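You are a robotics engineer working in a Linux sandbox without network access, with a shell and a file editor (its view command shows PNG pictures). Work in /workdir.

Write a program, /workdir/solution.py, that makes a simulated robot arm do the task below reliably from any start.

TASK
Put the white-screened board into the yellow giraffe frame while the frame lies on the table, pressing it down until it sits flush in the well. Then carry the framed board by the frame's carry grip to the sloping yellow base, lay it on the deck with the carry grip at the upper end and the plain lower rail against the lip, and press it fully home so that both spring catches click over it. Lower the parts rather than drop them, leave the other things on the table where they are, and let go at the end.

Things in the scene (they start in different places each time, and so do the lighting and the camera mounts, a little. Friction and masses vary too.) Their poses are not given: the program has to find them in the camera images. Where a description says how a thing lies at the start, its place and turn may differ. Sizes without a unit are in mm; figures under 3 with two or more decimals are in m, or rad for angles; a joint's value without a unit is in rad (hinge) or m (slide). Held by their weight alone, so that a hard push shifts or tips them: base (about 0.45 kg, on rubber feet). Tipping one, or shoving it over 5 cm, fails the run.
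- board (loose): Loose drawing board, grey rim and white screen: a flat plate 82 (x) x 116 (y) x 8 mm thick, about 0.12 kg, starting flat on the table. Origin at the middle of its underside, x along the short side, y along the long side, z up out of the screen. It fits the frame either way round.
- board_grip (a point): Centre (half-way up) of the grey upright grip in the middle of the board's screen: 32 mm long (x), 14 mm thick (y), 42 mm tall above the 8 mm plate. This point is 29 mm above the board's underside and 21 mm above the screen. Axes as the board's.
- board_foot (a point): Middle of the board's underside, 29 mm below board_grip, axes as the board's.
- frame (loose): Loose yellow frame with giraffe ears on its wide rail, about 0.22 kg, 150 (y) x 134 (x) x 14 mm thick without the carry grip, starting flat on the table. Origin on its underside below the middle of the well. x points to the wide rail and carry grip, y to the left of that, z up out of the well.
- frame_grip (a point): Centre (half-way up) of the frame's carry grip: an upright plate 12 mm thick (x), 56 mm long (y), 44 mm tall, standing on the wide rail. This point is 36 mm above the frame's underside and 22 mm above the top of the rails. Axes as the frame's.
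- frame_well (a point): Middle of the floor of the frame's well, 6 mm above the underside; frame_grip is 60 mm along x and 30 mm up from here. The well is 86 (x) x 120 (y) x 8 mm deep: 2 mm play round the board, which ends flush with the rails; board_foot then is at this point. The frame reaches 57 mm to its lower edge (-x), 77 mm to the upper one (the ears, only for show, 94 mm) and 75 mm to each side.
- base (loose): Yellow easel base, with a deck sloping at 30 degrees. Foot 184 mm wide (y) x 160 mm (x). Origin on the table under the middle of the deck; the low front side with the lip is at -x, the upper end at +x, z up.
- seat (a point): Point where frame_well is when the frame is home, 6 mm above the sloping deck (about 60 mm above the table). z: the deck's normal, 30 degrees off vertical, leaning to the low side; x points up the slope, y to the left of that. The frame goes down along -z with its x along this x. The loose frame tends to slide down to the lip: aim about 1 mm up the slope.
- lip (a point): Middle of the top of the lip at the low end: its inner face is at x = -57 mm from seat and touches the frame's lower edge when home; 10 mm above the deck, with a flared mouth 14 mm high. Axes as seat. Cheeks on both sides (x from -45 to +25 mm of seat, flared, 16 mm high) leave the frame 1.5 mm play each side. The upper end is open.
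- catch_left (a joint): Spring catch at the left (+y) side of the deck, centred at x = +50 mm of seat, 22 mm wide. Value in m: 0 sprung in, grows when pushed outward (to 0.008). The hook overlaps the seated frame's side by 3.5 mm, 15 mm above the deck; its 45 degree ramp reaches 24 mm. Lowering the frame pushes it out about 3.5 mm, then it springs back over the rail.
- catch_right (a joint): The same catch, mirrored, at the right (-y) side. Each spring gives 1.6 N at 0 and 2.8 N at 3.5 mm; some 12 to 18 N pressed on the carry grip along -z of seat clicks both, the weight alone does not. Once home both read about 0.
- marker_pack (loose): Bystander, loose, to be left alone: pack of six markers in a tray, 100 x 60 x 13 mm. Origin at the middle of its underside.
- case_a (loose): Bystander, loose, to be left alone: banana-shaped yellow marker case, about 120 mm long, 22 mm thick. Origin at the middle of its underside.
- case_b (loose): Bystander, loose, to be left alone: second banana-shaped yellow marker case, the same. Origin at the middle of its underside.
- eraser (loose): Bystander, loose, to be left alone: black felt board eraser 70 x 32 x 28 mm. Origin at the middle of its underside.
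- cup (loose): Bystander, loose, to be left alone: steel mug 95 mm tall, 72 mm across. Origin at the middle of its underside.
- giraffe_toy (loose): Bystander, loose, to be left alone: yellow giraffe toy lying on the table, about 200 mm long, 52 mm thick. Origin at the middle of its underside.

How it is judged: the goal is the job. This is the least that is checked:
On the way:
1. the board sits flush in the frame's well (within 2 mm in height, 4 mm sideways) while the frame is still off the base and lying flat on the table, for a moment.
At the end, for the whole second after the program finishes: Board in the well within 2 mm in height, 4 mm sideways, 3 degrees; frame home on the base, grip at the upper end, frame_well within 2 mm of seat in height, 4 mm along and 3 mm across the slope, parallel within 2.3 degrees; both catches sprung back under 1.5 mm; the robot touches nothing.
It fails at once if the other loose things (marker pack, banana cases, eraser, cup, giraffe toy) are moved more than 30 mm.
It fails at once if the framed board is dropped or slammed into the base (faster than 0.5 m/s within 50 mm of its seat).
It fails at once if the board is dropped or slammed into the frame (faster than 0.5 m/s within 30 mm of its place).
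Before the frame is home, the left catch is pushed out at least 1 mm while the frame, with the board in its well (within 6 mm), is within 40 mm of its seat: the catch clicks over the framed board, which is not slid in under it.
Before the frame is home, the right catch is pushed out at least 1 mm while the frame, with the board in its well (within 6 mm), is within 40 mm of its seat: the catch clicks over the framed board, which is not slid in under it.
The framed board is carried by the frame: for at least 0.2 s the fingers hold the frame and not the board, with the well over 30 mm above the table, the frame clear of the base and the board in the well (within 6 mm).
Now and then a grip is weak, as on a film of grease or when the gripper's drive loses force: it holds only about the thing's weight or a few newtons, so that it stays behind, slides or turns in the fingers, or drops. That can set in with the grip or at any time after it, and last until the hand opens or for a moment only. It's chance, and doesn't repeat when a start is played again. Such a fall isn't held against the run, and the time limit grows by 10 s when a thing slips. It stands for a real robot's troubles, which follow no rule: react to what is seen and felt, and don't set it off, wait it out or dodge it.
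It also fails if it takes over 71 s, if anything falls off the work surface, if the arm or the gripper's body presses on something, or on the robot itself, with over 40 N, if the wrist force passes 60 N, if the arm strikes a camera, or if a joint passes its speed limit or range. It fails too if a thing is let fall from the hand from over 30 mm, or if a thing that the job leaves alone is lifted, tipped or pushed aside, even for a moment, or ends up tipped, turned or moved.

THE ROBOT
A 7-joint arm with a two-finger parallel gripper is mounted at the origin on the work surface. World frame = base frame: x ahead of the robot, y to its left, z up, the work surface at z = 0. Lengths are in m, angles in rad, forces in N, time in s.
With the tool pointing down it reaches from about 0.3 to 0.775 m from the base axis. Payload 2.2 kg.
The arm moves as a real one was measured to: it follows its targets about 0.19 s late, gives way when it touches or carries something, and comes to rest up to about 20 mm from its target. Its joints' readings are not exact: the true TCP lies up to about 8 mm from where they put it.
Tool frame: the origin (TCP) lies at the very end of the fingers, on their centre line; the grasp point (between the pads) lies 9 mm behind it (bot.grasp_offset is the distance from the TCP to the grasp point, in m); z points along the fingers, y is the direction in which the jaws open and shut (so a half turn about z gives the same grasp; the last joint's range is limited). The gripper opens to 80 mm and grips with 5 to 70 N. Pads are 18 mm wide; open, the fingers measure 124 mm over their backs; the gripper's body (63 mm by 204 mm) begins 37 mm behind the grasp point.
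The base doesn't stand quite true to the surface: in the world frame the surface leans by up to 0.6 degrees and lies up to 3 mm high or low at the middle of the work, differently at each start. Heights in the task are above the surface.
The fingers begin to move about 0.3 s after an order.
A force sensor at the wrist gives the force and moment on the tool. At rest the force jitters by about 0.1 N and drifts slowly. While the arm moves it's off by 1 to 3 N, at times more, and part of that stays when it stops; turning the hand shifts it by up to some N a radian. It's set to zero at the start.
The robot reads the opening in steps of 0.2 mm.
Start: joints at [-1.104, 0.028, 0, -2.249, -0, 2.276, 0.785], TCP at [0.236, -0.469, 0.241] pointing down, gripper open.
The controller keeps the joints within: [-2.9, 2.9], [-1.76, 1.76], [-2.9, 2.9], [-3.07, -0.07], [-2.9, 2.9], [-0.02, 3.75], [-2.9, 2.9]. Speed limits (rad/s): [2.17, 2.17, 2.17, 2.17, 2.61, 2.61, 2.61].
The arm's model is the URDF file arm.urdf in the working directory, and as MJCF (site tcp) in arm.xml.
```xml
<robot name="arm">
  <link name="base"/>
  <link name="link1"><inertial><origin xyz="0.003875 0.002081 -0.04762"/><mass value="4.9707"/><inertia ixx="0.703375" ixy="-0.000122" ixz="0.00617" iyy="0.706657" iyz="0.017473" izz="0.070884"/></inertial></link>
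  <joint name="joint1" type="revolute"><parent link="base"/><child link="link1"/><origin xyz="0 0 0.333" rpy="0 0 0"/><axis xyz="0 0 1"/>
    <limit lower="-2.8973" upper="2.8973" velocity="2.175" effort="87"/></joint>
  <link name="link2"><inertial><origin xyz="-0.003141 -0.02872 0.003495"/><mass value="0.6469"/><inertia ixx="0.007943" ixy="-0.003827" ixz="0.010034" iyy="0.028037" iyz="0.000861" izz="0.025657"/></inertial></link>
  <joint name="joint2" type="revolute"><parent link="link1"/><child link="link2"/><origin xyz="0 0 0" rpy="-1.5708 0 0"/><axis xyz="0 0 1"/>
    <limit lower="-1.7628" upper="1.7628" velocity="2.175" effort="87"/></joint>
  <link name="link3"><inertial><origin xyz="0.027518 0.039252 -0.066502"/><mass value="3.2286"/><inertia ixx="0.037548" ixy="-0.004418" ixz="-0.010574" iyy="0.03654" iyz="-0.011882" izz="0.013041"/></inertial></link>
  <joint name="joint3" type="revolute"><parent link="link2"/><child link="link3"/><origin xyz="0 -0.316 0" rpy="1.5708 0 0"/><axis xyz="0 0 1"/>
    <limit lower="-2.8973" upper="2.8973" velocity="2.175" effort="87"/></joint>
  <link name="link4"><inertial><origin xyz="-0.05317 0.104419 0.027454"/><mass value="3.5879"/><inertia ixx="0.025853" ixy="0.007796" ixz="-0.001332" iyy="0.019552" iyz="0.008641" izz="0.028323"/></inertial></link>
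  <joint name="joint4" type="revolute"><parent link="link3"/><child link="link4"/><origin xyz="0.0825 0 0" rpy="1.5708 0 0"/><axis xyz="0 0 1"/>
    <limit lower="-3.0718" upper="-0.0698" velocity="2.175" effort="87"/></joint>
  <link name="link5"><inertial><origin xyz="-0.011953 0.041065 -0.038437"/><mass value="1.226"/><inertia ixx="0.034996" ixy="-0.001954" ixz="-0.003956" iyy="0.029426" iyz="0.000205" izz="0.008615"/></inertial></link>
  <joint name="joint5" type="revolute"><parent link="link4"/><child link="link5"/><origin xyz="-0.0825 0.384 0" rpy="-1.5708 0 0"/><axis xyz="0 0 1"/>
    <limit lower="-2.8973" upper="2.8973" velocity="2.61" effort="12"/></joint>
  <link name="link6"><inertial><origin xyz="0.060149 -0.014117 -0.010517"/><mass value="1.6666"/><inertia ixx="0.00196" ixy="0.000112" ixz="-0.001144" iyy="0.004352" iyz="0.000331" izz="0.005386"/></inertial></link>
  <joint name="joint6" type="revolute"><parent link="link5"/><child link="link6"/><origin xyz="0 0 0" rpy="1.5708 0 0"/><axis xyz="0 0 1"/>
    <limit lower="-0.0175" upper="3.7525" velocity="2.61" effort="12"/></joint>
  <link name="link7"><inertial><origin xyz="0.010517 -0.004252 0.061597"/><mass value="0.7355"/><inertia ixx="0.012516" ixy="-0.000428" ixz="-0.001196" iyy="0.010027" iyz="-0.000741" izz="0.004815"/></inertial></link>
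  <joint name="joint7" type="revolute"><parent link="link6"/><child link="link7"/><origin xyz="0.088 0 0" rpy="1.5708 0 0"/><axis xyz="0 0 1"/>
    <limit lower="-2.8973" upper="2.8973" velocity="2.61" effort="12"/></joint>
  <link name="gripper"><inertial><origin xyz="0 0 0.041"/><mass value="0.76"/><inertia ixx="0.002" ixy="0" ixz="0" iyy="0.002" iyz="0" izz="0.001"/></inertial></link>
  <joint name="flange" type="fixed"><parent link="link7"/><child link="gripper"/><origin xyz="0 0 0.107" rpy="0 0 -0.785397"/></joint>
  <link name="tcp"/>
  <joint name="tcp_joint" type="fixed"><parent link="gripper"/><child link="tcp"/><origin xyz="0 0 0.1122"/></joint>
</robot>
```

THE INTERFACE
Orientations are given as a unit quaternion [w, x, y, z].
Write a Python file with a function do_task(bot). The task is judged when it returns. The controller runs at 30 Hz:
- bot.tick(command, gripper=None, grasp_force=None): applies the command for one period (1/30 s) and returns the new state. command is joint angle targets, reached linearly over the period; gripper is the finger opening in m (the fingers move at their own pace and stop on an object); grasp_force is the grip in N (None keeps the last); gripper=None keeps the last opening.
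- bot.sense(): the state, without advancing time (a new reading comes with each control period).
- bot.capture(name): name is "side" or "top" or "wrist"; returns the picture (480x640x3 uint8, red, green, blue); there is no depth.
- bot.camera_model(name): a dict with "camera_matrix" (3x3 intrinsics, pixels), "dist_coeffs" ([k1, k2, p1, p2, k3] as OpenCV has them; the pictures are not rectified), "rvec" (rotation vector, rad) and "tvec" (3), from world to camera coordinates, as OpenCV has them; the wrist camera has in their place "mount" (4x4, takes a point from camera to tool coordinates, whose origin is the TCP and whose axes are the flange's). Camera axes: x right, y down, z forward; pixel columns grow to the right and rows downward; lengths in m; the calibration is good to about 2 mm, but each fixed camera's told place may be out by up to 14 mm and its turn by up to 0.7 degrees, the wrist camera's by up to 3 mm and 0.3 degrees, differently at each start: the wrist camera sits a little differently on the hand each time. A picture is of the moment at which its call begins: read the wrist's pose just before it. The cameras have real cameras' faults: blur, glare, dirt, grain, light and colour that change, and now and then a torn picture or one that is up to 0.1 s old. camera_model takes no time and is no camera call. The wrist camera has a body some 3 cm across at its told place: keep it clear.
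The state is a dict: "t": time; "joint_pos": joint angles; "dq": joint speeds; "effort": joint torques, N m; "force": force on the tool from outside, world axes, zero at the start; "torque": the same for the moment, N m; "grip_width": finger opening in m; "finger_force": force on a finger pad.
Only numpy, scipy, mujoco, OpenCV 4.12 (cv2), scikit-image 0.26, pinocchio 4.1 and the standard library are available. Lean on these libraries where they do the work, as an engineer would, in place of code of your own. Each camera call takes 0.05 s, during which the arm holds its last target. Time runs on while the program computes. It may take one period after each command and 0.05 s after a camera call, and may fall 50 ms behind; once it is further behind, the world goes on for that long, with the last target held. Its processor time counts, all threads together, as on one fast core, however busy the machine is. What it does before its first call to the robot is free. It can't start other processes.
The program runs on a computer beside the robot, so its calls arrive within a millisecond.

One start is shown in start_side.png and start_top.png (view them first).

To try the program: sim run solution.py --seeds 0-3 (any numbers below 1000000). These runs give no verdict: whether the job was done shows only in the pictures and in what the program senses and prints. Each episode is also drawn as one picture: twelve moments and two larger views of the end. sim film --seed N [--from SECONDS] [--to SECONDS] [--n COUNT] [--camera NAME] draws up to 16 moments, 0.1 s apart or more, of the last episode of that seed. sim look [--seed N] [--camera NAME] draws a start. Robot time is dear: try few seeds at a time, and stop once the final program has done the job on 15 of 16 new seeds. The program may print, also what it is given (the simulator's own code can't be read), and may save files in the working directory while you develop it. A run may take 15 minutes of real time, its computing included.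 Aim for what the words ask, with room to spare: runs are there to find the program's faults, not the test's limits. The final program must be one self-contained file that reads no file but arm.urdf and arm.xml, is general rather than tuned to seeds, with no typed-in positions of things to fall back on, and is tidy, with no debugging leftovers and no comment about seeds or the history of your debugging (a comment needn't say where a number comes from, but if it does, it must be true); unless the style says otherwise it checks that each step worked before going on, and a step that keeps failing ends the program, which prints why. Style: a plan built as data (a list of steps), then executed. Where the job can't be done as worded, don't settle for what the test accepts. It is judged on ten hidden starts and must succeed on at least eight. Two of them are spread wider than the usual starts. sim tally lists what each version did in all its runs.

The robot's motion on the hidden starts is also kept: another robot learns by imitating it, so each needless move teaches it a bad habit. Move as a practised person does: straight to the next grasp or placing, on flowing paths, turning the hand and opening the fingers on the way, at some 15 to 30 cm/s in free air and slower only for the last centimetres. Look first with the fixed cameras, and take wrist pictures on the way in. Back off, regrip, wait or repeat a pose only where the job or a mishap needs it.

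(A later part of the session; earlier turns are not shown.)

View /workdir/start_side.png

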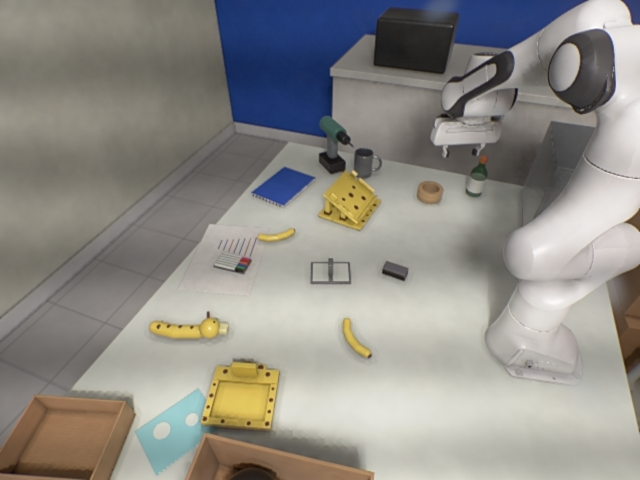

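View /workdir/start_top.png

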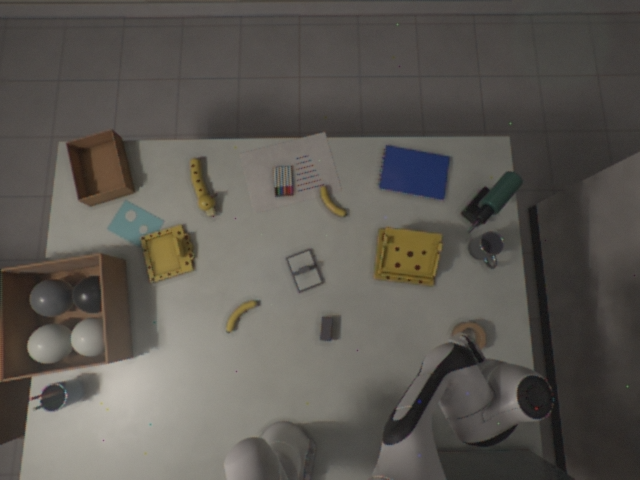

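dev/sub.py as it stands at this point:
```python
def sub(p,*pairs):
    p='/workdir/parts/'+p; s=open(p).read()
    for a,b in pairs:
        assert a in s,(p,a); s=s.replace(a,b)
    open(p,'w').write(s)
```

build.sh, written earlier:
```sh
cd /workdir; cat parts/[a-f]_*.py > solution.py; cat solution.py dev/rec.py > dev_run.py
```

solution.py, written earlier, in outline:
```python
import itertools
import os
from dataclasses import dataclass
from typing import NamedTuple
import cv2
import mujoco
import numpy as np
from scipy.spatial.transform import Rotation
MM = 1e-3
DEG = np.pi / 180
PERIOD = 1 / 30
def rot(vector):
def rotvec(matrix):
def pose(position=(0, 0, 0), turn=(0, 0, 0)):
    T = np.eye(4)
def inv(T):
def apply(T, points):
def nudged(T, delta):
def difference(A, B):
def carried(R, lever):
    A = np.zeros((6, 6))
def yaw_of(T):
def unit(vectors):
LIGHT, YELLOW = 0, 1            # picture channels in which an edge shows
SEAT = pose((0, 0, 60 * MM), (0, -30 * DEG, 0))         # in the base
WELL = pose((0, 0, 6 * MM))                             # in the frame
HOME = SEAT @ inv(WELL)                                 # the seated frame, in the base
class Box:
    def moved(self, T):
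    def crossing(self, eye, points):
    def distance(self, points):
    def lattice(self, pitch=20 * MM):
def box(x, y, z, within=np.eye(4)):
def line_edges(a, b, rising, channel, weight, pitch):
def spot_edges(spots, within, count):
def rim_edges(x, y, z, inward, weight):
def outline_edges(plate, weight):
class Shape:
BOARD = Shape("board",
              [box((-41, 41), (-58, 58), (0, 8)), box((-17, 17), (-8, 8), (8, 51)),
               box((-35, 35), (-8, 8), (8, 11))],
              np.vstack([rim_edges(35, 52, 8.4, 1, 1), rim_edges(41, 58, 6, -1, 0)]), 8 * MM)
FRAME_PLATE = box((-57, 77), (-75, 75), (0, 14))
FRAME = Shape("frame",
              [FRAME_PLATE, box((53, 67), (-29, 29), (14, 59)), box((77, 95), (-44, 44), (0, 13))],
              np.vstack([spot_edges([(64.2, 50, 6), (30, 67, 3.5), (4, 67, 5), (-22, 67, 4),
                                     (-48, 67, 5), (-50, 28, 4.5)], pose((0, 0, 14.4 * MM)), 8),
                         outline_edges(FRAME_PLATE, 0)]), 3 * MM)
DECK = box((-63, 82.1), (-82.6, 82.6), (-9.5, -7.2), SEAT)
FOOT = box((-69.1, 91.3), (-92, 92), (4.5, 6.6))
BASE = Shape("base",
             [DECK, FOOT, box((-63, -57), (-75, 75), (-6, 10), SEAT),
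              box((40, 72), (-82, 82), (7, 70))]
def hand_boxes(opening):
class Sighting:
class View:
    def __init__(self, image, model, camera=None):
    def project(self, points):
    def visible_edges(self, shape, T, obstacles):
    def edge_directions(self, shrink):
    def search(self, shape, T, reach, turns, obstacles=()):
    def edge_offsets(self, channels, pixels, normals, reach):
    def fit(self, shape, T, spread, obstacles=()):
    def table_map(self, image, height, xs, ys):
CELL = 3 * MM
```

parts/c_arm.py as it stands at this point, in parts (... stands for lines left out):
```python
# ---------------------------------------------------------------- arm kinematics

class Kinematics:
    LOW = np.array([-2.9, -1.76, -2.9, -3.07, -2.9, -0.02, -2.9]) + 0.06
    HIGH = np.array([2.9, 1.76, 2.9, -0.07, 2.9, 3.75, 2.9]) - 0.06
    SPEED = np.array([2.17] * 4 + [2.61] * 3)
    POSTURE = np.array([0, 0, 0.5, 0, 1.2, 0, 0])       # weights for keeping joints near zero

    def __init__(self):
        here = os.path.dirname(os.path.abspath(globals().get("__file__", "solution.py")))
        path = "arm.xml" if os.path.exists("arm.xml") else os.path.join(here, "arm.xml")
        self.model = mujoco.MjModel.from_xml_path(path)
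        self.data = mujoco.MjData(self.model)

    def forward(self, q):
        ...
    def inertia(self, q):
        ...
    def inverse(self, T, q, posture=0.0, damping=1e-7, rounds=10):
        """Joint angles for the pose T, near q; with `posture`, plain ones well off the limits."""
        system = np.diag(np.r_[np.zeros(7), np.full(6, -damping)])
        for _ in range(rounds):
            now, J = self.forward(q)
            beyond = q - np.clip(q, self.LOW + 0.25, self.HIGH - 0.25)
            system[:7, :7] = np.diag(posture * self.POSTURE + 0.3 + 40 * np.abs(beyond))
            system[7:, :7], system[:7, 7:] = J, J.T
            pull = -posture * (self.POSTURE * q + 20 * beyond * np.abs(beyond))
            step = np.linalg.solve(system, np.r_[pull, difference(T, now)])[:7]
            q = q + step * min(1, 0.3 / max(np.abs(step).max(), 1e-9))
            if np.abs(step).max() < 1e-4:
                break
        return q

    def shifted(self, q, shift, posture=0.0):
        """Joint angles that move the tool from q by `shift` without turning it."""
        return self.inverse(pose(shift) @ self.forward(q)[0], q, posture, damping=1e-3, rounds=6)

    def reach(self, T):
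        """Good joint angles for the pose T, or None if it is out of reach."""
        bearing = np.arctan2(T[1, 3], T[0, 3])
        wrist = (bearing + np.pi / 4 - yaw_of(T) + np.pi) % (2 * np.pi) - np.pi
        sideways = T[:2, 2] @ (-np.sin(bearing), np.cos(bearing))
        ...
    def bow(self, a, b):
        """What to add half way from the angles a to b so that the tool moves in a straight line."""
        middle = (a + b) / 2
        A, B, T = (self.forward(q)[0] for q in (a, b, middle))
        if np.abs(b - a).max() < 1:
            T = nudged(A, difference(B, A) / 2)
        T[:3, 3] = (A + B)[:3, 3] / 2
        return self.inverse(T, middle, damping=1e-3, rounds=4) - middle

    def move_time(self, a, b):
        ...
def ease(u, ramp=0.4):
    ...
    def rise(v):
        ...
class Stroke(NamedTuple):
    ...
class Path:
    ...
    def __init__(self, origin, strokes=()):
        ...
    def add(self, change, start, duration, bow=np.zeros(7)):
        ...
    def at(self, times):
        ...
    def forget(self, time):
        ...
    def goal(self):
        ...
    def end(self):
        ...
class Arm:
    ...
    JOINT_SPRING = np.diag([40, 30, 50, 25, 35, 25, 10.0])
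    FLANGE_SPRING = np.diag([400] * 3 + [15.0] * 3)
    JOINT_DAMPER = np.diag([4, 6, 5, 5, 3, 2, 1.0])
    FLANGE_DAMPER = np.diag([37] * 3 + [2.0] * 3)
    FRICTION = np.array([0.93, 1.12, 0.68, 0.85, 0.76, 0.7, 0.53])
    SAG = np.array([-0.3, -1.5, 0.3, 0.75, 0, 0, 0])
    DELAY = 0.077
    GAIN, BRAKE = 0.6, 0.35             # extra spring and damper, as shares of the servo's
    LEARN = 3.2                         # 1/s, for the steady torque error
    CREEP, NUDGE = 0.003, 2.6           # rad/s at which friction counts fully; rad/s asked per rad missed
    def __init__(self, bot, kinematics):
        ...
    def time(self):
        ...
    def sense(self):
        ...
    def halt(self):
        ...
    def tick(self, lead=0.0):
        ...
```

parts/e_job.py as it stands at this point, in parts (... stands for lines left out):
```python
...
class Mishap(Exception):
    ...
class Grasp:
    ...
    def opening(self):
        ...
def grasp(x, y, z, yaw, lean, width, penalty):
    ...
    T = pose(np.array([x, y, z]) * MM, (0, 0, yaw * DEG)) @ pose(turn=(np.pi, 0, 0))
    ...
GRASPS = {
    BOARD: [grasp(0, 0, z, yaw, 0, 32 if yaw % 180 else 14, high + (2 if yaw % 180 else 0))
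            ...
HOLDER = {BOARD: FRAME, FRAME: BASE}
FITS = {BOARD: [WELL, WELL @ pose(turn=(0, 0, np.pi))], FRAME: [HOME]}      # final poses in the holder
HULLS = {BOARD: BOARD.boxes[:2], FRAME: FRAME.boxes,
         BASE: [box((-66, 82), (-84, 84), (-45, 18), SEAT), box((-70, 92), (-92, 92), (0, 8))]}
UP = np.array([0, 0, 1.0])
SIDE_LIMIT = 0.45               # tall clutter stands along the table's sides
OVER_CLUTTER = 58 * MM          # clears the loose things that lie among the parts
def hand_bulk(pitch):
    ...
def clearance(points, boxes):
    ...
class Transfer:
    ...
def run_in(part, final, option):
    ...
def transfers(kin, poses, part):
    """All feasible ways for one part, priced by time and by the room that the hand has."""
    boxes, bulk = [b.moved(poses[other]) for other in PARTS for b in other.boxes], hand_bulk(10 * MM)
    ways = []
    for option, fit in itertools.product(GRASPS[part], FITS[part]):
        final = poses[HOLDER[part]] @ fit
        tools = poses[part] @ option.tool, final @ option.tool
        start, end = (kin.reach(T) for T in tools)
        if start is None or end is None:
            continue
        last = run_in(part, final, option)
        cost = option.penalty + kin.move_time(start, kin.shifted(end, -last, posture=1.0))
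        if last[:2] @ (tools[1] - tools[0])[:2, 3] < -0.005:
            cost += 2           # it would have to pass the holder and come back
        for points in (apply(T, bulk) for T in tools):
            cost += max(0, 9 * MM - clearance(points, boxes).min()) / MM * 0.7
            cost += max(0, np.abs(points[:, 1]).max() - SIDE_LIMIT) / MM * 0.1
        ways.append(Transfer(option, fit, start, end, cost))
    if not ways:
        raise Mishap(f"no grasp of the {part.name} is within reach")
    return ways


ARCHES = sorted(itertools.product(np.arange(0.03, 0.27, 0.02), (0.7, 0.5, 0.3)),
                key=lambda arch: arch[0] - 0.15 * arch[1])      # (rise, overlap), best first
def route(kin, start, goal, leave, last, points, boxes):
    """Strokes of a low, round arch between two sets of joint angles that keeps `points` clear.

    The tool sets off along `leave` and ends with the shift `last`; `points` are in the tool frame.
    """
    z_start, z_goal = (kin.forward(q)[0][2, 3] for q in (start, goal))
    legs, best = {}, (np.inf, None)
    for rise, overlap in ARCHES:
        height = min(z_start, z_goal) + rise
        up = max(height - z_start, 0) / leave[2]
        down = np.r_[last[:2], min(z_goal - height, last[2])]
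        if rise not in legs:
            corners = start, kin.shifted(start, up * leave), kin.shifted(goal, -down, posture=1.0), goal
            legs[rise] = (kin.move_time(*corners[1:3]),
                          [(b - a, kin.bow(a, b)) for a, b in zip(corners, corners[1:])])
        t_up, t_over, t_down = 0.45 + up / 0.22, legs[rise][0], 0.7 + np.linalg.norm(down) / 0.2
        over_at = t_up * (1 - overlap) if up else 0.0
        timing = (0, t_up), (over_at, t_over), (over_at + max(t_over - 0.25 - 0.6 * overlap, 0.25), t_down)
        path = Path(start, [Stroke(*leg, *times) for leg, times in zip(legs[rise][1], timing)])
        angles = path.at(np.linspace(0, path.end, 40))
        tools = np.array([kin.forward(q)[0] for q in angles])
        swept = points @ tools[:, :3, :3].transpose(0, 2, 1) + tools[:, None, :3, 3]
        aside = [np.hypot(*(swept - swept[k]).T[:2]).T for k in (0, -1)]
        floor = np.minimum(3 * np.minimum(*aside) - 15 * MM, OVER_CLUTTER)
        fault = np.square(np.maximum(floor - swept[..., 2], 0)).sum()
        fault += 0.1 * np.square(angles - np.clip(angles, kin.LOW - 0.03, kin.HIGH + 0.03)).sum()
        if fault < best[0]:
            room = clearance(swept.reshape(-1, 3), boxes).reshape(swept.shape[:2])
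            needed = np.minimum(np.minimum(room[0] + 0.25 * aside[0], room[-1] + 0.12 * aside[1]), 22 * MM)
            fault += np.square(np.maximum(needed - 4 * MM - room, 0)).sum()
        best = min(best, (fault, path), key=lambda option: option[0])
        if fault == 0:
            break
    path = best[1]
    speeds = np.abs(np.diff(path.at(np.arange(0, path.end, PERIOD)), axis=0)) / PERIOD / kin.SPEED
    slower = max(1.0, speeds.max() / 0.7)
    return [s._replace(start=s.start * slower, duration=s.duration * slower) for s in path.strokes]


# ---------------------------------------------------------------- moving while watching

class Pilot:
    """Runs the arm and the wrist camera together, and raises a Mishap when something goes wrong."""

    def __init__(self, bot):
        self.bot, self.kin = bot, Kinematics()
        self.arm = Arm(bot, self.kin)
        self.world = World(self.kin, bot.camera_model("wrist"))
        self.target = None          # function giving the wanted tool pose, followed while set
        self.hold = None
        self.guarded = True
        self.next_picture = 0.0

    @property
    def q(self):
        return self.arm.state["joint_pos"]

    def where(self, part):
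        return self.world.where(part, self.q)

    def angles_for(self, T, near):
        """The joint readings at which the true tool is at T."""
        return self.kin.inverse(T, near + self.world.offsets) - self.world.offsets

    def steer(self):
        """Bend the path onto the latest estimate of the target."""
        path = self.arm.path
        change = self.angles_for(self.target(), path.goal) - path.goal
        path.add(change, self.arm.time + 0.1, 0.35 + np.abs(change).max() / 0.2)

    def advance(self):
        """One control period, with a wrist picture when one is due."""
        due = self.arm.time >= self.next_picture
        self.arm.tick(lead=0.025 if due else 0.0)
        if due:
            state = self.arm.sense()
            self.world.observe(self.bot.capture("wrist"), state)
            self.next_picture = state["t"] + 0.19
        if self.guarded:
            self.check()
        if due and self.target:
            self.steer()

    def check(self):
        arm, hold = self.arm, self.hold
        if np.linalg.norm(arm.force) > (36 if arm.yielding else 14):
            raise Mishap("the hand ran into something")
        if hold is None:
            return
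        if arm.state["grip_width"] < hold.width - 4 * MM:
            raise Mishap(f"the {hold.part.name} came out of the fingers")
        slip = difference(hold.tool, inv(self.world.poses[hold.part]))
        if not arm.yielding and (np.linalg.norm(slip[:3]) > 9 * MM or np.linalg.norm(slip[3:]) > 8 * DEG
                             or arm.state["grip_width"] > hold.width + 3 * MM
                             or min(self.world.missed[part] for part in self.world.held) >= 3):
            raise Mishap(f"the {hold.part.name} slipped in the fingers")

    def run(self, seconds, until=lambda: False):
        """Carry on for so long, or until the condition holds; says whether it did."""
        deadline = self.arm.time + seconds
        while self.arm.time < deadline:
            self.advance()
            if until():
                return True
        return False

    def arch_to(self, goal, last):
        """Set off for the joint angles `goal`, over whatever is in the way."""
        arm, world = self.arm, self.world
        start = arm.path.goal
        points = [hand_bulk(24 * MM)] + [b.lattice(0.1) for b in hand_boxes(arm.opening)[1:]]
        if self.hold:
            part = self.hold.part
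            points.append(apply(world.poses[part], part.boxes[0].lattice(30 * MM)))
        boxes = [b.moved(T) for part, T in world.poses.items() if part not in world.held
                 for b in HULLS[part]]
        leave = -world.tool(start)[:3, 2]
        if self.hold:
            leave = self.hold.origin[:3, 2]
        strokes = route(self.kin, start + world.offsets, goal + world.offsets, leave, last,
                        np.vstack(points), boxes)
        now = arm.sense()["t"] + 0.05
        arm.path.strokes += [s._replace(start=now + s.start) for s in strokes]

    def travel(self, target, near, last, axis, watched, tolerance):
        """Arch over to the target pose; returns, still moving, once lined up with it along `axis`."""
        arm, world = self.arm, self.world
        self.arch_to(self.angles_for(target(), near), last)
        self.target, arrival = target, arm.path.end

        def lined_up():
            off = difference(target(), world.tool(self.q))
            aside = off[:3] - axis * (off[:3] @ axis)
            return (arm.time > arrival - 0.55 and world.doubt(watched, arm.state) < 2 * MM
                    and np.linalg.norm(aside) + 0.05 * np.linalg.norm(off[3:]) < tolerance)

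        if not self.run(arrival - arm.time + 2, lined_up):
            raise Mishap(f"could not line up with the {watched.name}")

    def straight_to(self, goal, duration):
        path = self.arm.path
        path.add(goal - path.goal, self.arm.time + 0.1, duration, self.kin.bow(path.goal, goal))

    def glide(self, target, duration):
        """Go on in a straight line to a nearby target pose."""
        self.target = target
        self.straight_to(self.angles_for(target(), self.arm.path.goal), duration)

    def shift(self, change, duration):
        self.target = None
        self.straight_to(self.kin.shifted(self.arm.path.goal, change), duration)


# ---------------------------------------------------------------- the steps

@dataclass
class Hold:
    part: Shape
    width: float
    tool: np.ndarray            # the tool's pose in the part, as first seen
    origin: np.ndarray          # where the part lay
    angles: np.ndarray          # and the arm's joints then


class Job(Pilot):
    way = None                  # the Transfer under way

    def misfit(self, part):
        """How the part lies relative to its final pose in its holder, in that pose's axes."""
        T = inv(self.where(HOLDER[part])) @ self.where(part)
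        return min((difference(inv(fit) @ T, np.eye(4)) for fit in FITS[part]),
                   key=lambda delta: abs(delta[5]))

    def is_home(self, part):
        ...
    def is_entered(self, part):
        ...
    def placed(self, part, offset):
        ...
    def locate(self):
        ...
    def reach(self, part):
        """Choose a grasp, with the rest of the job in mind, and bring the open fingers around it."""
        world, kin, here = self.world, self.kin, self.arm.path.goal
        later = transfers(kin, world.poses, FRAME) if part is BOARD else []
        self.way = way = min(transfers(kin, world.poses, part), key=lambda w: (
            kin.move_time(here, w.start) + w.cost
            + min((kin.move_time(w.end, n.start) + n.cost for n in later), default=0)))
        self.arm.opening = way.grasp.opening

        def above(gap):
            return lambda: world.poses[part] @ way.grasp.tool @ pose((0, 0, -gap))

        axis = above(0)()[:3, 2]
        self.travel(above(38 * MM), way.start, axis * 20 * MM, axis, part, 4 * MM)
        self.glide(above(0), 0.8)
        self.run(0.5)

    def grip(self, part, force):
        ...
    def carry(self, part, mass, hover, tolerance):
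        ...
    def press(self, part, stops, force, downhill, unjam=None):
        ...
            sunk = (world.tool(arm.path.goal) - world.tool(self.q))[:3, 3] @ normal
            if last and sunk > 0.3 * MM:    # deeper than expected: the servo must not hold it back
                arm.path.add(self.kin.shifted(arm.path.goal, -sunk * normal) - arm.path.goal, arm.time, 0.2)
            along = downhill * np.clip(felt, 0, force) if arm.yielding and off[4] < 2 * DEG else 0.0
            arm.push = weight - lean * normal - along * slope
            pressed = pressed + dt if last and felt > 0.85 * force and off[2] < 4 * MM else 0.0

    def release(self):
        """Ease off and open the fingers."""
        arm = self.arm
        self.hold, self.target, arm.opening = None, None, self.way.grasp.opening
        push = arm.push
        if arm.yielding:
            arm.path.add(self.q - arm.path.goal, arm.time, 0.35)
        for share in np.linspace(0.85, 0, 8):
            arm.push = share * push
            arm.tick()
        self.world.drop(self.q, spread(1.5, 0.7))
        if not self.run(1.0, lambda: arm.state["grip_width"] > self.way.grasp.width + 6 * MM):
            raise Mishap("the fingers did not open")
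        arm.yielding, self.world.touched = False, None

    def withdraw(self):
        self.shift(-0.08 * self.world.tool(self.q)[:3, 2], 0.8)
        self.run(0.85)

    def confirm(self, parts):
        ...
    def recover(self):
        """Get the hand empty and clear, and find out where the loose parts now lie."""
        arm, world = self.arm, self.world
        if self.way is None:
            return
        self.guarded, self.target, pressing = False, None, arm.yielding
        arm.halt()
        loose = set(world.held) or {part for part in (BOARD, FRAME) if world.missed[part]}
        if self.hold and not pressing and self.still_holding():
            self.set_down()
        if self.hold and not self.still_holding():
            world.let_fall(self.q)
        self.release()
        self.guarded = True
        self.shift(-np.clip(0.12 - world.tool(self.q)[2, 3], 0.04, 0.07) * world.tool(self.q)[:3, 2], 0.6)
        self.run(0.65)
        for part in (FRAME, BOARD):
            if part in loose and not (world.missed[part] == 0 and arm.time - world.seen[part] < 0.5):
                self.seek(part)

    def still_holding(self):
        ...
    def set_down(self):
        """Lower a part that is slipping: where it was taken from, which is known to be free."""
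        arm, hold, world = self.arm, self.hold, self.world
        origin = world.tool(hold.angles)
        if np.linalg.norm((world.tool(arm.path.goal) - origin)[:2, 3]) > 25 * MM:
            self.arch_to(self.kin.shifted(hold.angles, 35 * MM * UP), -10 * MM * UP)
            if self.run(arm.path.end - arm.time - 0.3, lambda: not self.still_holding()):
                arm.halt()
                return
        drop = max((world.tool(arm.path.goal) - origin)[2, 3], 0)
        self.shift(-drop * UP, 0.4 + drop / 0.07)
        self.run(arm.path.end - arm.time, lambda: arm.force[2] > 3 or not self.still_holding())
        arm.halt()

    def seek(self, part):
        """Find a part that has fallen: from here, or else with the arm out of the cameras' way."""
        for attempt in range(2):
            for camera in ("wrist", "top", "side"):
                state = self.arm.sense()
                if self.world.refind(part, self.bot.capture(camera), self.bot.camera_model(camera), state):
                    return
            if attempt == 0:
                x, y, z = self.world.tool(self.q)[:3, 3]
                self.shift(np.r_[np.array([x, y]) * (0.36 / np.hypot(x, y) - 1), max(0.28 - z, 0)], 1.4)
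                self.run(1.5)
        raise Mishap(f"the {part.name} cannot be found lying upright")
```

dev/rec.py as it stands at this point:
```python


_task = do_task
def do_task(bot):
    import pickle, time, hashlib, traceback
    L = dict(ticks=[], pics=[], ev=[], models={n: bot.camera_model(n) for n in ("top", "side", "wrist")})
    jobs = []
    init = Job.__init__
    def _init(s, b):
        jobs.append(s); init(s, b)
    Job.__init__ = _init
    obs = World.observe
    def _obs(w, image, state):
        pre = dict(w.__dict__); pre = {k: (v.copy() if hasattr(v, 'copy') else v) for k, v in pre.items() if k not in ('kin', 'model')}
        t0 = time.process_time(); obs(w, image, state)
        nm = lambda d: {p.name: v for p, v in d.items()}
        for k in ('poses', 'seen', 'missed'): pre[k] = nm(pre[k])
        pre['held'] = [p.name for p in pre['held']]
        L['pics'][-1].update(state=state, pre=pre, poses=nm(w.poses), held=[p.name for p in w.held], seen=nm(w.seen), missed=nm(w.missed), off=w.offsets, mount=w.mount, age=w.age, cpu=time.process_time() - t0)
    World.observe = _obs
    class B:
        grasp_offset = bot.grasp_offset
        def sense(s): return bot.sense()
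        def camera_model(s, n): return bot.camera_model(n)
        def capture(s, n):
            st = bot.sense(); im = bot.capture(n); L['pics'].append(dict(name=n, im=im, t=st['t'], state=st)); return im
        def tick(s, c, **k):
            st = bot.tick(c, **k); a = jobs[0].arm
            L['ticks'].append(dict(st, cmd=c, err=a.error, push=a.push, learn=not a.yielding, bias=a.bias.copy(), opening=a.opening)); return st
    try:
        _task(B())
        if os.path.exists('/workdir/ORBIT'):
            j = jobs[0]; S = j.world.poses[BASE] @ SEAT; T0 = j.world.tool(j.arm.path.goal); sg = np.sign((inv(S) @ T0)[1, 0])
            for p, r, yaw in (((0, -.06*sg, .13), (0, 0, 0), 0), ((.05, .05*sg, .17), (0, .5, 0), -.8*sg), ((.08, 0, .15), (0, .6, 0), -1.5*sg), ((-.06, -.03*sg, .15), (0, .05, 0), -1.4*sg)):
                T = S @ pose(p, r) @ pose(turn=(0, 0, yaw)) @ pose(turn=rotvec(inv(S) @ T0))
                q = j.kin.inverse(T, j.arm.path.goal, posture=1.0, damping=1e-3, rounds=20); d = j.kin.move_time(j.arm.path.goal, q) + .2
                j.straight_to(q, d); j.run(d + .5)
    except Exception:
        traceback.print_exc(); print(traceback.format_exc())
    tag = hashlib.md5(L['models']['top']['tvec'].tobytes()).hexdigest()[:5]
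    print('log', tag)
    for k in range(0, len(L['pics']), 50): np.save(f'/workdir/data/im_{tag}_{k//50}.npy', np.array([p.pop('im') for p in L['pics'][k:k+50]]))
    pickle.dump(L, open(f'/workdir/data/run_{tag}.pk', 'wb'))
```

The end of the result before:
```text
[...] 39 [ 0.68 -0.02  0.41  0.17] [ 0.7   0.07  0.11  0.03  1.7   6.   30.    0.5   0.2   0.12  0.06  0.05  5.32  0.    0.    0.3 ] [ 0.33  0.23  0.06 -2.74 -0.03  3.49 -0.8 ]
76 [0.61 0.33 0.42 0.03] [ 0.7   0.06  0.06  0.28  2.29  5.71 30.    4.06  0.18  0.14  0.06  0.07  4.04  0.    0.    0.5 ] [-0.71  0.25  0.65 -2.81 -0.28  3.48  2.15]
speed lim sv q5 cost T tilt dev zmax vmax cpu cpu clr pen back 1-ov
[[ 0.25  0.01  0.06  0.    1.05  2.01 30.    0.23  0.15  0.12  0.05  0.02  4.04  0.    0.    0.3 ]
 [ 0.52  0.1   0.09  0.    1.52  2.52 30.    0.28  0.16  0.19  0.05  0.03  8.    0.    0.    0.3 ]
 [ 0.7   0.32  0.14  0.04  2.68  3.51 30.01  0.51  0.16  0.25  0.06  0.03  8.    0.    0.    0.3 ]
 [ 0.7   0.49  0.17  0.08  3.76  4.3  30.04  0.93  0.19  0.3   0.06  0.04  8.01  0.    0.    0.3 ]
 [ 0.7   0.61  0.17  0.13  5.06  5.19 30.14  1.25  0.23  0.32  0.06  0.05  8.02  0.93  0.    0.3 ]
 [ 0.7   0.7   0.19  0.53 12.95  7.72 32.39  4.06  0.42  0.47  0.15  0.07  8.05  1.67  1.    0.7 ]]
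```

```bash
cd /workdir && cat > /tmp/e1.py <<'E'
import sys; sys.path.insert(0,'dev')
from sub import sub
sub('c_arm.py',
('''        system = np.diag(np.r_[np.zeros(7), np.full(6, -damping)])''','''        system = np.diag(np.r_[np.zeros(7), np.full(6, -1.0) * damping])'''),
('''    def shifted(self, q, shift, posture=0.0):
        """Joint angles that move the tool from q by `shift` without turning it."""
        return self.inverse(pose(shift) @ self.forward(q)[0], q, posture, damping=1e-3, rounds=6)
''','''    def shifted(self, q, shift, posture=0.0):
        """Joint angles that move the tool from q by `shift`; it turns only near a singularity."""
        return self.inverse(pose(shift) @ self.forward(q)[0], q, posture, self.LENIENT, rounds=6)
'''),
('''        return self.inverse(T, middle, damping=1e-3, rounds=4) - middle''','''        return self.inverse(T, middle, damping=self.LENIENT, rounds=4) - middle'''),
('''keeping joints near zero
''','''keeping joints near zero
    LENIENT = np.array([1e-3] * 3 + [0.05] * 3)         # damping that lets the hand's turn give way
'''))
E
cp -r parts /tmp/parts_bak; python /tmp/e1.py; sh dev/build.sh
cat > dev/t_path2.py <<'E'
import sys,pickle,time; sys.path.insert(0,'/workdir')
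import solution as S
from solution import *
np.set_printoptions(precision=2,suppress=True,linewidth=170)
def go(label):
  kin=Kinematics();r=np.random.default_rng(0);R=[]
  for i in range(100):
    while True:
        xy=np.c_[r.uniform(.40,.68,3),r.uniform(-.39,.39,3)]
        if min(np.linalg.norm(xy[a]-xy[b]) for a,b in((0,1),(0,2),(1,2)))>.19 and np.hypot(*xy.T).max()<.72: break
    P={p:pose((*xy[k],0),(0,0,r.uniform(-1,1)*(.45 if p is BASE else np.pi))) for k,p in enumerate(PARTS)}
    try: w=min(transfers(kin,P,FRAME),key=lambda w:w.cost)
    except Mishap as e: print(e,xy[1:].ravel());continue
    T=P[BASE]@HOME@w.grasp.tool; n=(P[BASE]@HOME)[:3,2]; hov=kin.inverse(P[BASE]@HOME@raised(29,2.5,5)@w.grasp.tool,w.end)
    pts=np.vstack([hand_bulk(.024)]+[b.lattice(.1) for b in hand_boxes(0)[1:]]+[apply(inv(w.grasp.tool),FRAME_PLATE.lattice(.03))])
    st=route(kin,w.start,hov,UP,run_in(FRAME,P[BASE]@HOME,w.grasp),pts,[b.moved(P[BASE]) for b in HULLS[BASE]]);path=Path(w.start,st)
    Q=path.at(np.arange(0,path.end,1/30));Ts=np.array([kin.forward(q)[0] for q in Q])
    lim=np.minimum(Q-kin.LOW,kin.HIGH-Q).min();tilt=np.arccos((Ts@inv(w.grasp.tool))[:,2,2].min())/DEG
    fine=apply(inv(w.grasp.tool),FRAME_PLATE.lattice(.007));clr=min(clearance(apply(X,fine),[b.moved(P[BASE]) for b in BASE.boxes]).min() for X in Ts[15::2])*1e3
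    trav=np.abs(np.diff(Q,axis=0)).sum(0); wd=kin.shifted(w.end,-.07*T[:3,2]); d=difference(kin.forward(wd)[0],pose(-.07*T[:3,2])@T)
    R.append((lim,path.end,tilt,Ts[:,2,3].max(),clr,w.grasp.penalty,trav[0],(trav-np.abs(Q[-1]-Q[0]))[0],np.abs(hov-w.end).max(),np.abs(wd-w.end).max(),np.linalg.norm(d[:3])*1e3,np.linalg.norm(d[3:])/DEG))
  print(label,'\n lim T tilt zmax clr pen q1trav excess hovdq wddq wderr wdrot');print(np.percentile(R,(0,50,75,90,100),axis=0))
for len_ in (1e-3,.01,.05):
    Kinematics.LENIENT=np.array([1e-3]*3+[len_]*3); go(len_)
Kinematics.LENIENT=np.array([1e-3]*3+[.02]*3)
GRASPS[FRAME]+=[grasp(60,0,z,yaw,lean,12,high+.3) for yaw in (90,270) for lean in(-10,10) for z,high in((40,0),(48,.7))]
go('lean .02')
E
python dev/t_path2.py
```

```text
0.001 
 lim T tilt zmax clr pen q1trav excess hovdq wddq wderr wdrot
[[ 0.    2.1  35.    0.16 11.14  0.    0.43 -0.    0.11  0.16  0.    0.  ]
 [ 0.27  3.39 35.01  0.18 13.18  0.    1.4   0.09  0.21  0.27  0.    0.  ]
 [ 0.43  4.18 35.04  0.19 13.19  0.    1.86  0.65  0.28  0.48  0.    0.  ]
 [ 0.54  5.08 35.14  0.22 13.2   0.93  3.13  1.33  0.32  0.77  0.01  0.  ]
 [ 0.63  6.92 38.17  0.38 13.22  1.67  3.9   3.45  0.4   1.31  1.82  0.06]]
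0.01 
 lim T tilt zmax clr pen q1trav excess hovdq wddq wderr wdrot
[[-0.    2.1  35.    0.16 11.14  0.    0.42 -0.    0.11  0.16  0.    0.  ]
 [ 0.27  3.36 35.01  0.18 13.18  0.    1.35  0.08  0.21  0.27  0.    0.  ]
 [ 0.43  4.18 35.14  0.19 13.19  0.    1.8   0.65  0.28  0.48  0.    0.  ]
 [ 0.54  5.01 35.32  0.23 13.2   0.93  3.11  1.21  0.32  0.77  0.05  0.01]
 [ 0.63  6.86 37.88  0.38 13.22  1.67  3.87  3.32  0.4   1.18  8.85  1.34]]
0.05 
 lim T tilt zmax clr pen q1trav excess hovdq wddq wderr wdrot
[[-0.02  2.1  35.    0.16 11.15  0.    0.36 -0.    0.11  0.16  0.    0.  ]
 [ 0.27  3.36 35.    0.18 13.18  0.    1.28  0.02  0.21  0.26  0.    0.  ]
 [ 0.43  4.17 35.18  0.19 13.19  0.    1.72  0.42  0.28  0.48  0.01  0.01]
 [ 0.53  5.02 36.1   0.23 13.2   0.93  2.81  1.04  0.32  0.75  0.2   0.38]
 [ 0.63  6.81 36.73  0.39 13.22  1.67  3.81  2.59  0.4   1.07  4.12  3.67]]
lean .02 
 lim T tilt zmax clr pen q1trav excess hovdq wddq wderr wdrot
[[-0.01  2.1  35.    0.16 11.14  0.    0.4  -0.    0.11  0.15  0.    0.  ]
 [ 0.28  3.4  35.02  0.18 13.18  0.    1.31  0.06  0.21  0.27  0.    0.  ]
 [ 0.41  4.14 35.35  0.2  13.19  0.    1.79  0.56  0.28  0.47  0.    0.  ]
 [ 0.53  5.1  35.7   0.23 13.2   0.3   3.    1.09  0.32  0.72  0.08  0.05]
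 [ 0.77  6.84 40.11  0.4  13.22  1.67  4.45  3.12  0.4   1.12  7.91  2.45]]
```

```bash
cd /workdir && cat > /tmp/e2.py <<'E'
import sys; sys.path.insert(0,'dev')
from sub import sub
sub('e_job.py',
('''        if last[:2] @ (tools[1]''','''        cost += abs(end[2])     # an elbow swung far out makes for wide joint motions
        if last[:2] @ (tools[1]'''))
E
python /tmp/e2.py; sh dev/build.sh; sed -i '/^for len_/,$d' dev/t_path2.py; cat >> dev/t_path2.py <<'E'
Kinematics.LENIENT=np.array([1e-3]*3+[.03]*3)
go('nolean')
GRASPS[FRAME]+=[grasp(60,0,z,yaw,lean,12,high+.3) for yaw in (90,270) for lean in(-10,10) for z,high in((40,0),(48,.7))]
go('lean')
E
python dev/t_path2.py
```

```text
nolean 
 lim T tilt zmax clr pen q1trav excess hovdq wddq wderr wdrot
[[-0.01  2.1  35.    0.16 11.15  0.    0.39 -0.    0.11  0.16  0.    0.  ]
 [ 0.27  3.35 35.01  0.18 13.18  0.    1.29  0.03  0.21  0.27  0.    0.  ]
 [ 0.42  4.17 35.26  0.19 13.19  0.    1.78  0.52  0.28  0.48  0.    0.  ]
 [ 0.52  5.   35.74  0.23 13.2   0.93  2.94  1.04  0.32  0.75  0.14  0.08]
 [ 0.63  6.83 37.56  0.38 13.23  1.67  3.83  2.87  0.4   1.08  6.    3.03]]
lean 
 lim T tilt zmax clr pen q1trav excess hovdq wddq wderr wdrot
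[[-0.01  2.05 35.    0.16 11.32  0.    0.39 -0.    0.11  0.15  0.    0.  ]
 [ 0.22  3.26 35.01  0.18 13.18  0.    1.09  0.05  0.17  0.24  0.    0.  ]
 [ 0.38  4.12 35.15  0.19 13.19  0.3   1.56  0.55  0.24  0.36  0.04  0.04]
 [ 0.52  5.1  35.72  0.22 13.21  0.3   2.77  1.19  0.31  0.6   0.23  0.22]
 [ 0.77  6.83 40.41  0.4  13.24  1.67  4.43  2.87  0.4   1.01  2.01  1.28]]
```

```bash
cd /workdir && cat > /tmp/e3.py <<'E'
import sys; sys.path.insert(0,'dev')
from sub import sub
sub('c_arm.py',('[0.05] * 3)','[0.03] * 3)'))
sub('e_job.py',
('''        cost += abs(end[2])     # an elbow swung far out makes for wide joint motions
''',''),
# checks
('''        slip = difference(hold.tool, inv(self.world.poses[hold.part]))
        if not arm.yielding and (np.linalg.norm(slip[:3]) > 9 * MM or np.linalg.norm(slip[3:]) > 8 * DEG
                             or arm.state["grip_width"] > hold.width + 3 * MM
                             or min(self.world.missed[part] for part in self.world.held) >= 3):
            raise Mishap(f"the {hold.part.name} slipped in the fingers")
''','''        # Far from a place to put the part down, a weak grip that still holds is best carried on with.
        if arm.state["finger_force"] < 0.7 * arm.grip_force and (arm.yielding or self.over_origin()):
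            raise Mishap(f"the grip on the {hold.part.name} went weak")
        slip = difference(hold.tool, inv(self.world.poses[hold.part]))
        moved = np.linalg.norm(slip[:3]) > 9 * MM or np.linalg.norm(slip[3:]) > 8 * DEG
        wedged = arm.state["grip_width"] > hold.width + 3 * MM
        unseen = min(self.world.missed[part] for part in self.world.held) >= 3
        if not arm.yielding and (moved or wedged or unseen):
            raise Mishap(f"the {hold.part.name} slipped in the fingers")

    def over_origin(self):
        """Whether the held part is still above the place that it was taken from."""
        shift = self.world.tool(self.q) - self.world.tool(self.hold.angles)
        return np.linalg.norm(shift[:2, 3]) < 25 * MM
'''),
('''    def arch_to(self, goal, last):''','''    def finish(self, until=lambda: False):
        """Carry on to the end of the path, or until the condition holds; says whether it did."""
        return self.run(self.arm.path.end - self.arm.time, until)

    def arch_to(self, goal, last):'''),
('hand_boxes(arm.opening)[1:]]','hand_boxes(self.way.grasp.opening)[1:]]'),
('''    def travel(self, target, near, last, axis, watched, tolerance):
        """Arch over to the target pose; returns, still moving, once lined up with it along `axis`."""
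        arm, world = self.arm, self.world
        self.arch_to(self.angles_for(target(), near), last)
        self.target, arrival = target, arm.path.end

        def lined_up():
            off = difference(target(), world.tool(self.q))
            aside = off[:3] - axis * (off[:3] @ axis)
            return (arm.time > arrival - 0.55 and world.doubt(watched, arm.state) < 2 * MM
                    and np.linalg.norm(aside) + 0.05 * np.linalg.norm(off[3:]) < tolerance)

        if not self.run(arrival - arm.time + 2, lined_up):
            raise Mishap(f"could not line up with the {watched.name}")

    def straight_to(self, goal, duration):
        path = self.arm.path
        path.add(goal - path.goal, self.arm.time + 0.1, duration, self.kin.bow(path.goal, goal))
''','''    def off_line(self, T, axis):
        """How far the hand is from the line along `axis` that leads to the pose T."""
        off = difference(T, self.world.tool(self.q))
        return np.linalg.norm(off[:3] - axis * (off[:3] @ axis)) + 0.05 * np.linalg.norm(off[3:])

    def travel(self, target, near, last, axis, watched, tolerance):
        """Arch over to the target pose; returns, still moving, once lined up with it along `axis`."""
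        arm, world = self.arm, self.world
        self.arch_to(self.angles_for(target(), near), last)
        self.target, arrival = target, arm.path.end
        if self.hold is None:
            self.run(0.4)       # the fingers are first lifted clear of what they were around
            arm.opening = self.way.grasp.opening

        def lined_up():
            return (arm.time > arrival - 0.55 and world.doubt(watched, arm.state) < 2 * MM
                    and self.off_line(target(), axis) < tolerance)

        if not self.run(arrival - arm.time + 2, lined_up):
            raise Mishap(f"could not line up with the {watched.name}")

    def straight_to(self, goal, duration):
        """Add a straight stroke, slowed if a joint has far to go."""
        path = self.arm.path
        duration = max(duration, np.max(np.abs(goal - path.goal) / self.kin.SPEED) / 0.3)
        path.add(goal - path.goal, self.arm.time + 0.1, duration, self.kin.bow(path.goal, goal))
'''),
('''        self.target = None          # function''','''        self.way = None             # the Transfer under way
        self.target = None          # function'''),
('''    way = None                  # the Transfer under way

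''','''    """The steps that a plan is made of, and the way back from a mishap."""

'''),
('''        self.arm.opening = way.grasp.opening

        def above''','''
        def above'''),
('''        self.travel(above(38 * MM), way.start, axis * 20 * MM, axis, part, 4 * MM)
        self.glide(above(0), 0.8)
        self.run(0.5)
''','''        if self.off_line(above(0)(), axis) > 4 * MM or self.arm.opening != way.grasp.opening:
            self.travel(above(38 * MM), way.start, axis * 20 * MM, axis, part, 4 * MM)
        gap = np.linalg.norm(difference(above(0)(), world.tool(self.arm.path.goal))[:3])
        self.glide(above(0), 0.35 + gap / 0.085)
        self.run(self.arm.path.end - self.arm.time - 0.4)
'''),
('''        self.shift(-0.08 * self.world.tool(self.q)[:3, 2], 0.8)
        self.run(0.85)
''','''        self.shift(-65 * MM * self.world.tool(self.q)[:3, 2], 0.7)
        self.finish()
'''),
('''        loose = set(world.held) or {part for part in (BOARD, FRAME) if world.missed[part]}
        if self.hold and not pressing and self.still_holding():
            self.set_down()
        if self.hold and not self.still_holding():
            world.let_fall(self.q)
        self.release()
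        self.guarded = True
        self.shift(-np.clip(0.12 - world.tool(self.q)[2, 3], 0.04, 0.07) * world.tool(self.q)[:3, 2], 0.6)
        self.run(0.65)
        for part in (FRAME, BOARD):
            if part in loose and not (world.missed[part] == 0 and arm.time - world.seen[part] < 0.5):
                self.seek(part)
''','''        loose = [part for part in (FRAME, BOARD) if part in world.held or world.missed[part]]
        if self.hold and not pressing and self.still_holding():
            self.set_down()
        if self.hold and not self.still_holding():
            world.let_fall(self.q)
        self.release()
        opened = arm.time - 0.1

        def lost():
            return [part for part in loose if world.seen[part] < opened or world.missed[part]]

        if np.linalg.norm(arm.force) > 5 or not self.run(0.45, lambda: not lost()):
            tool = world.tool(self.q)
            self.shift(-np.clip(0.12 - tool[2, 3], 0.04, 0.07) * tool[:3, 2], 0.6)
            self.finish()
        self.guarded = True
        for part in lost():
            self.seek(part)
'''),
('''        origin = world.tool(hold.angles)
        if np.linalg.norm((world.tool(arm.path.goal) - origin)[:2, 3]) > 25 * MM:
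            self.arch_to(self.kin.shifted(hold.angles, 35 * MM * UP), -10 * MM * UP)
            if self.run(arm.path.end - arm.time - 0.3, lambda: not self.still_holding()):
                arm.halt()
                return
        drop = max((world.tool(arm.path.goal) - origin)[2, 3], 0)
        self.shift(-drop * UP, 0.4 + drop / 0.07)
        self.run(arm.path.end - arm.time, lambda: arm.force[2] > 3 or not self.still_holding())
        arm.halt()
''','''        if not self.over_origin():
            self.arch_to(self.kin.shifted(hold.angles, 35 * MM * UP), -10 * MM * UP)
            if self.run(arm.path.end - arm.time - 0.3, lambda: not self.still_holding()):
                arm.halt()
                return
        drop = (world.tool(arm.path.goal) - world.tool(hold.angles))[2, 3]
        self.straight_to(hold.angles, 0.35 + max(drop, 0) / 0.07)
        if self.finish(lambda: arm.force[2] > 5 or not self.still_holding()):
            arm.halt()
'''),
('''                self.run(1.5)
''','''                self.finish()
'''),
)
E
python /tmp/e3.py; sh dev/build.sh; python -c "import solution"; grep -n "def release" -A16 parts/e_job.py
```

```text
400:    def release(self):
401-        """Ease off and open the fingers."""
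402-        arm = self.arm
403-        self.hold, self.target, arm.opening = None, None, self.way.grasp.opening
404-        push = arm.push
405-        if arm.yielding:
406-            arm.path.add(self.q - arm.path.goal, arm.time, 0.35)
407-        for share in np.linspace(0.85, 0, 8):
408-            arm.push = share * push
409-            arm.tick()
410-        self.world.drop(self.q, spread(1.5, 0.7))
411-        if not self.run(1.0, lambda: arm.state["grip_width"] > self.way.grasp.width + 6 * MM):
412-            raise Mishap("the fingers did not open")
413-        arm.yielding, self.world.touched = False, None
414-
415-    def withdraw(self):
416-        self.shift(-65 * MM * self.world.tool(self.q)[:3, 2], 0.7)
```

```bash
cd /workdir && cat > /tmp/e4.py <<'E'
s=open('dev/rec.py').read()
s=s.replace('''    class B:
''','''    tag = hashlib.md5(L['models']['top']['tvec'].tobytes()).hexdigest()[:5]
    import json
    F = json.load(open('/workdir/FAULT')).get(tag) if os.path.exists('/workdir/FAULT') else None
    fs = dict(t0=None, on=None, done=False)
    def fake(st):
        if fs['on'] is not None and F['kind'] == 'open' and st['t'] < fs['on'] + 1.2 and jobs[0].hold:
            st = dict(st)
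            if st['grip_width'] > jobs[0].hold.width + 0.0003 or st['t'] > fs['on'] + .6:
                fs.setdefault('rel', st['t'])
                st['grip_width'], st['finger_force'] = (jobs[0].hold.width, 5.0) if st['t'] < fs['rel'] + 0.12 else (0.001, 0.0)
        return st
    def inject(k):
        j = jobs[0]; t = j.arm.time
        if not F or fs['done']: return k
        if fs['t0'] is None and j.hold and j.hold.part.name == F['part']: fs['t0'] = t
        if fs['t0'] is not None and fs['on'] is None and t > fs['t0'] + F['after']: fs['on'] = t; print('[fault %.1f]' % t, end=' ')
        if fs['on'] is not None:
            if j.arm.opening > 0: fs['done'] = True; return k
            if F['kind'] == 'open': k = dict(k, gripper=j.hold.width + 0.012)
            else: k = dict(k, grasp_force=F.get('force', 5))
        return k
    class B:
''')
s=s.replace("def sense(s): return bot.sense()","def sense(s): return fake(bot.sense())")
s=s.replace("st = bot.tick(c, **k);","st = fake(bot.tick(c, **inject(k)));")
open('dev/rec.py','w').write(s)
E
python /tmp/e4.py; sh dev/build.sh
echo '{"5defc":{"part":"frame","after":1.4,"kind":"open"},"f0751":{"part":"board","after":1.2,"kind":"open"},"08a7a":{"part":"frame","after":1.5,"kind":"weak"}}' > FAULT
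sim run dev_run.py --seeds 1,2,5,8
```

```text
seed 1: ran (42.53 s, 0.91 s of it while the program computed)
  peaks (forces smoothed over 0.04 s; joint_speed as a share of its limit): {'wrist_N': 21.84, 'joint_speed': 0.79}
  printed:
    0.0 locate; 0.0 reach; 4.2 grip; 4.8 carry; 6.7 press; 8.2 release; 8.6 reach; 10.6 confirm; 11.21 board [ 1.97  0.18  5.16 -1.82 -4.27  0.82] 0
    11.2 s, 'check the board': the board is not home in the frame
    11.6 reach; 14.1 grip; 14.7 carry; 14.7 press; 16.3 release; 16.7 reach; 18.7 confirm; 19.33 board [ 1.85 -0.1   5.14 -1.91 -4.23  0.78] 0
    19.3 s, 'check the board': the board is not home in the frame
    19.8 reach; 22.2 grip; 22.8 carry; 22.8 press; 24.4 release; 24.8 reach; 26.9 confirm; 26.87 board [-0.56 -0.91 -0.2  -0.4   0.08 -0.18] 1
    26.9 grip; 27.4 carry; [fault 29.0] 29.2 s, 'carry the frame to the base': the frame slipped in the fingers
    31.7 reach; 33.0 confirm; 33.02 board [-2.25 -2.44 -0.31 -0.38  0.12  0.02] 0
    33.0 grip; 33.6 carry; 38.2 press; 39.8 release; 40.2 withdraw; 41.0 confirm; 41.05 frame [ 0.04 -1.09 -0.15  0.39  0.34 -0.07] 0
    41.05 board [-2.1  -2.02 -0.24 -0.09  0.59 -0.17] 0
    Done after 41.0 s
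    log 08a7a
seed 2: ran (36.83 s, 0.85 s of it while the program computed)
  peaks (forces smoothed over 0.04 s; joint_speed as a share of its limit): {'wrist_N': 19.36, 'joint_speed': 0.76}
  printed:
    0.0 locate; 0.0 reach; 5.0 grip; 5.6 carry; [fault 6.9] 7.3 s, 'carry the board to the frame': the board came out of the fingers
    7.8 reach; 9.4 grip; 10.0 carry; 10.9 press; 12.4 release; 12.8 reach; 15.0 confirm; 14.96 board [ 0.11 -0.29 -0.25 -0.28 -0.13 -0.09] 0
    15.0 grip; 15.6 carry; 16.5 s, 'carry the frame to the base': the grip on the frame went weak
    19.9 reach; 22.2 grip; 22.8 carry; 22.8 press; 24.5 release; 24.9 reach; 27.1 confirm; 27.12 board [ 0.3  -0.85 -0.29 -0.29  0.   -0.25] 0
    27.1 grip; 27.7 carry; 32.5 press; 34.2 release; 34.6 withdraw; 35.4 confirm; 35.40 frame [-0.3   0.68 -0.35 -0.28  0.    0.17] 0
    35.40 board [ 1.81 -2.01  0.28  0.04  0.19  0.03] 0
    Done after 35.4 s
    log f0751
seed 5: ran (21.16 s, 3.77 s of it while the program computed)
  peaks (forces smoothed over 0.04 s; joint_speed as a share of its limit): {'wrist_N': 7.29, 'joint_speed': 0.88}
  printed:
    0.0 locate; 0.0 reach; 3.3 grip; 3.9 carry; 7.8 press; 9.3 release; 9.7 reach; 11.2 confirm; 11.16 board [ 0.39 -0.07 -0.01 -0.05  0.    0.22] 0
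    11.2 grip; 11.7 carry; [fault 13.2] 13.7 s, 'carry the frame to the base': the frame came out of the fingers
    Stopping: the frame cannot be found lying upright
    log 5defc
seed 8: ran (19.77 s, 0.7 s of it while the program computed)
  peaks (forces smoothed over 0.04 s; joint_speed as a share of its limit): {'wrist_N': 25.0, 'joint_speed': 0.74}
  printed:
    0.0 locate; 0.0 reach; 4.9 grip; 5.5 carry; 8.6 press; 10.2 release; 10.6 reach; 12.0 confirm; 12.02 board [-0.14 -0.04 -0.22  0.13 -0.21 -0.09] 0
    12.0 grip; 12.6 carry; 15.1 press; 16.8 release; 17.2 withdraw; 18.4 confirm; 18.42 frame [-0.01 -0.46 -0.54  0.36  0.36 -0.05] 0
    18.42 board [ 1.97 -2.01  0.05  0.26  0.11  0.04] 0
    Done after 18.4 s
    log 62705
seed 1 drawn, picture: /workdir/pics/film_34_1.png
seed 2 drawn, picture: /workdir/pics/film_34_2.png
seed 5 drawn, picture: /workdir/pics/film_34_5.png
seed 8 drawn, picture: /workdir/pics/film_34_8.png
4 run
```

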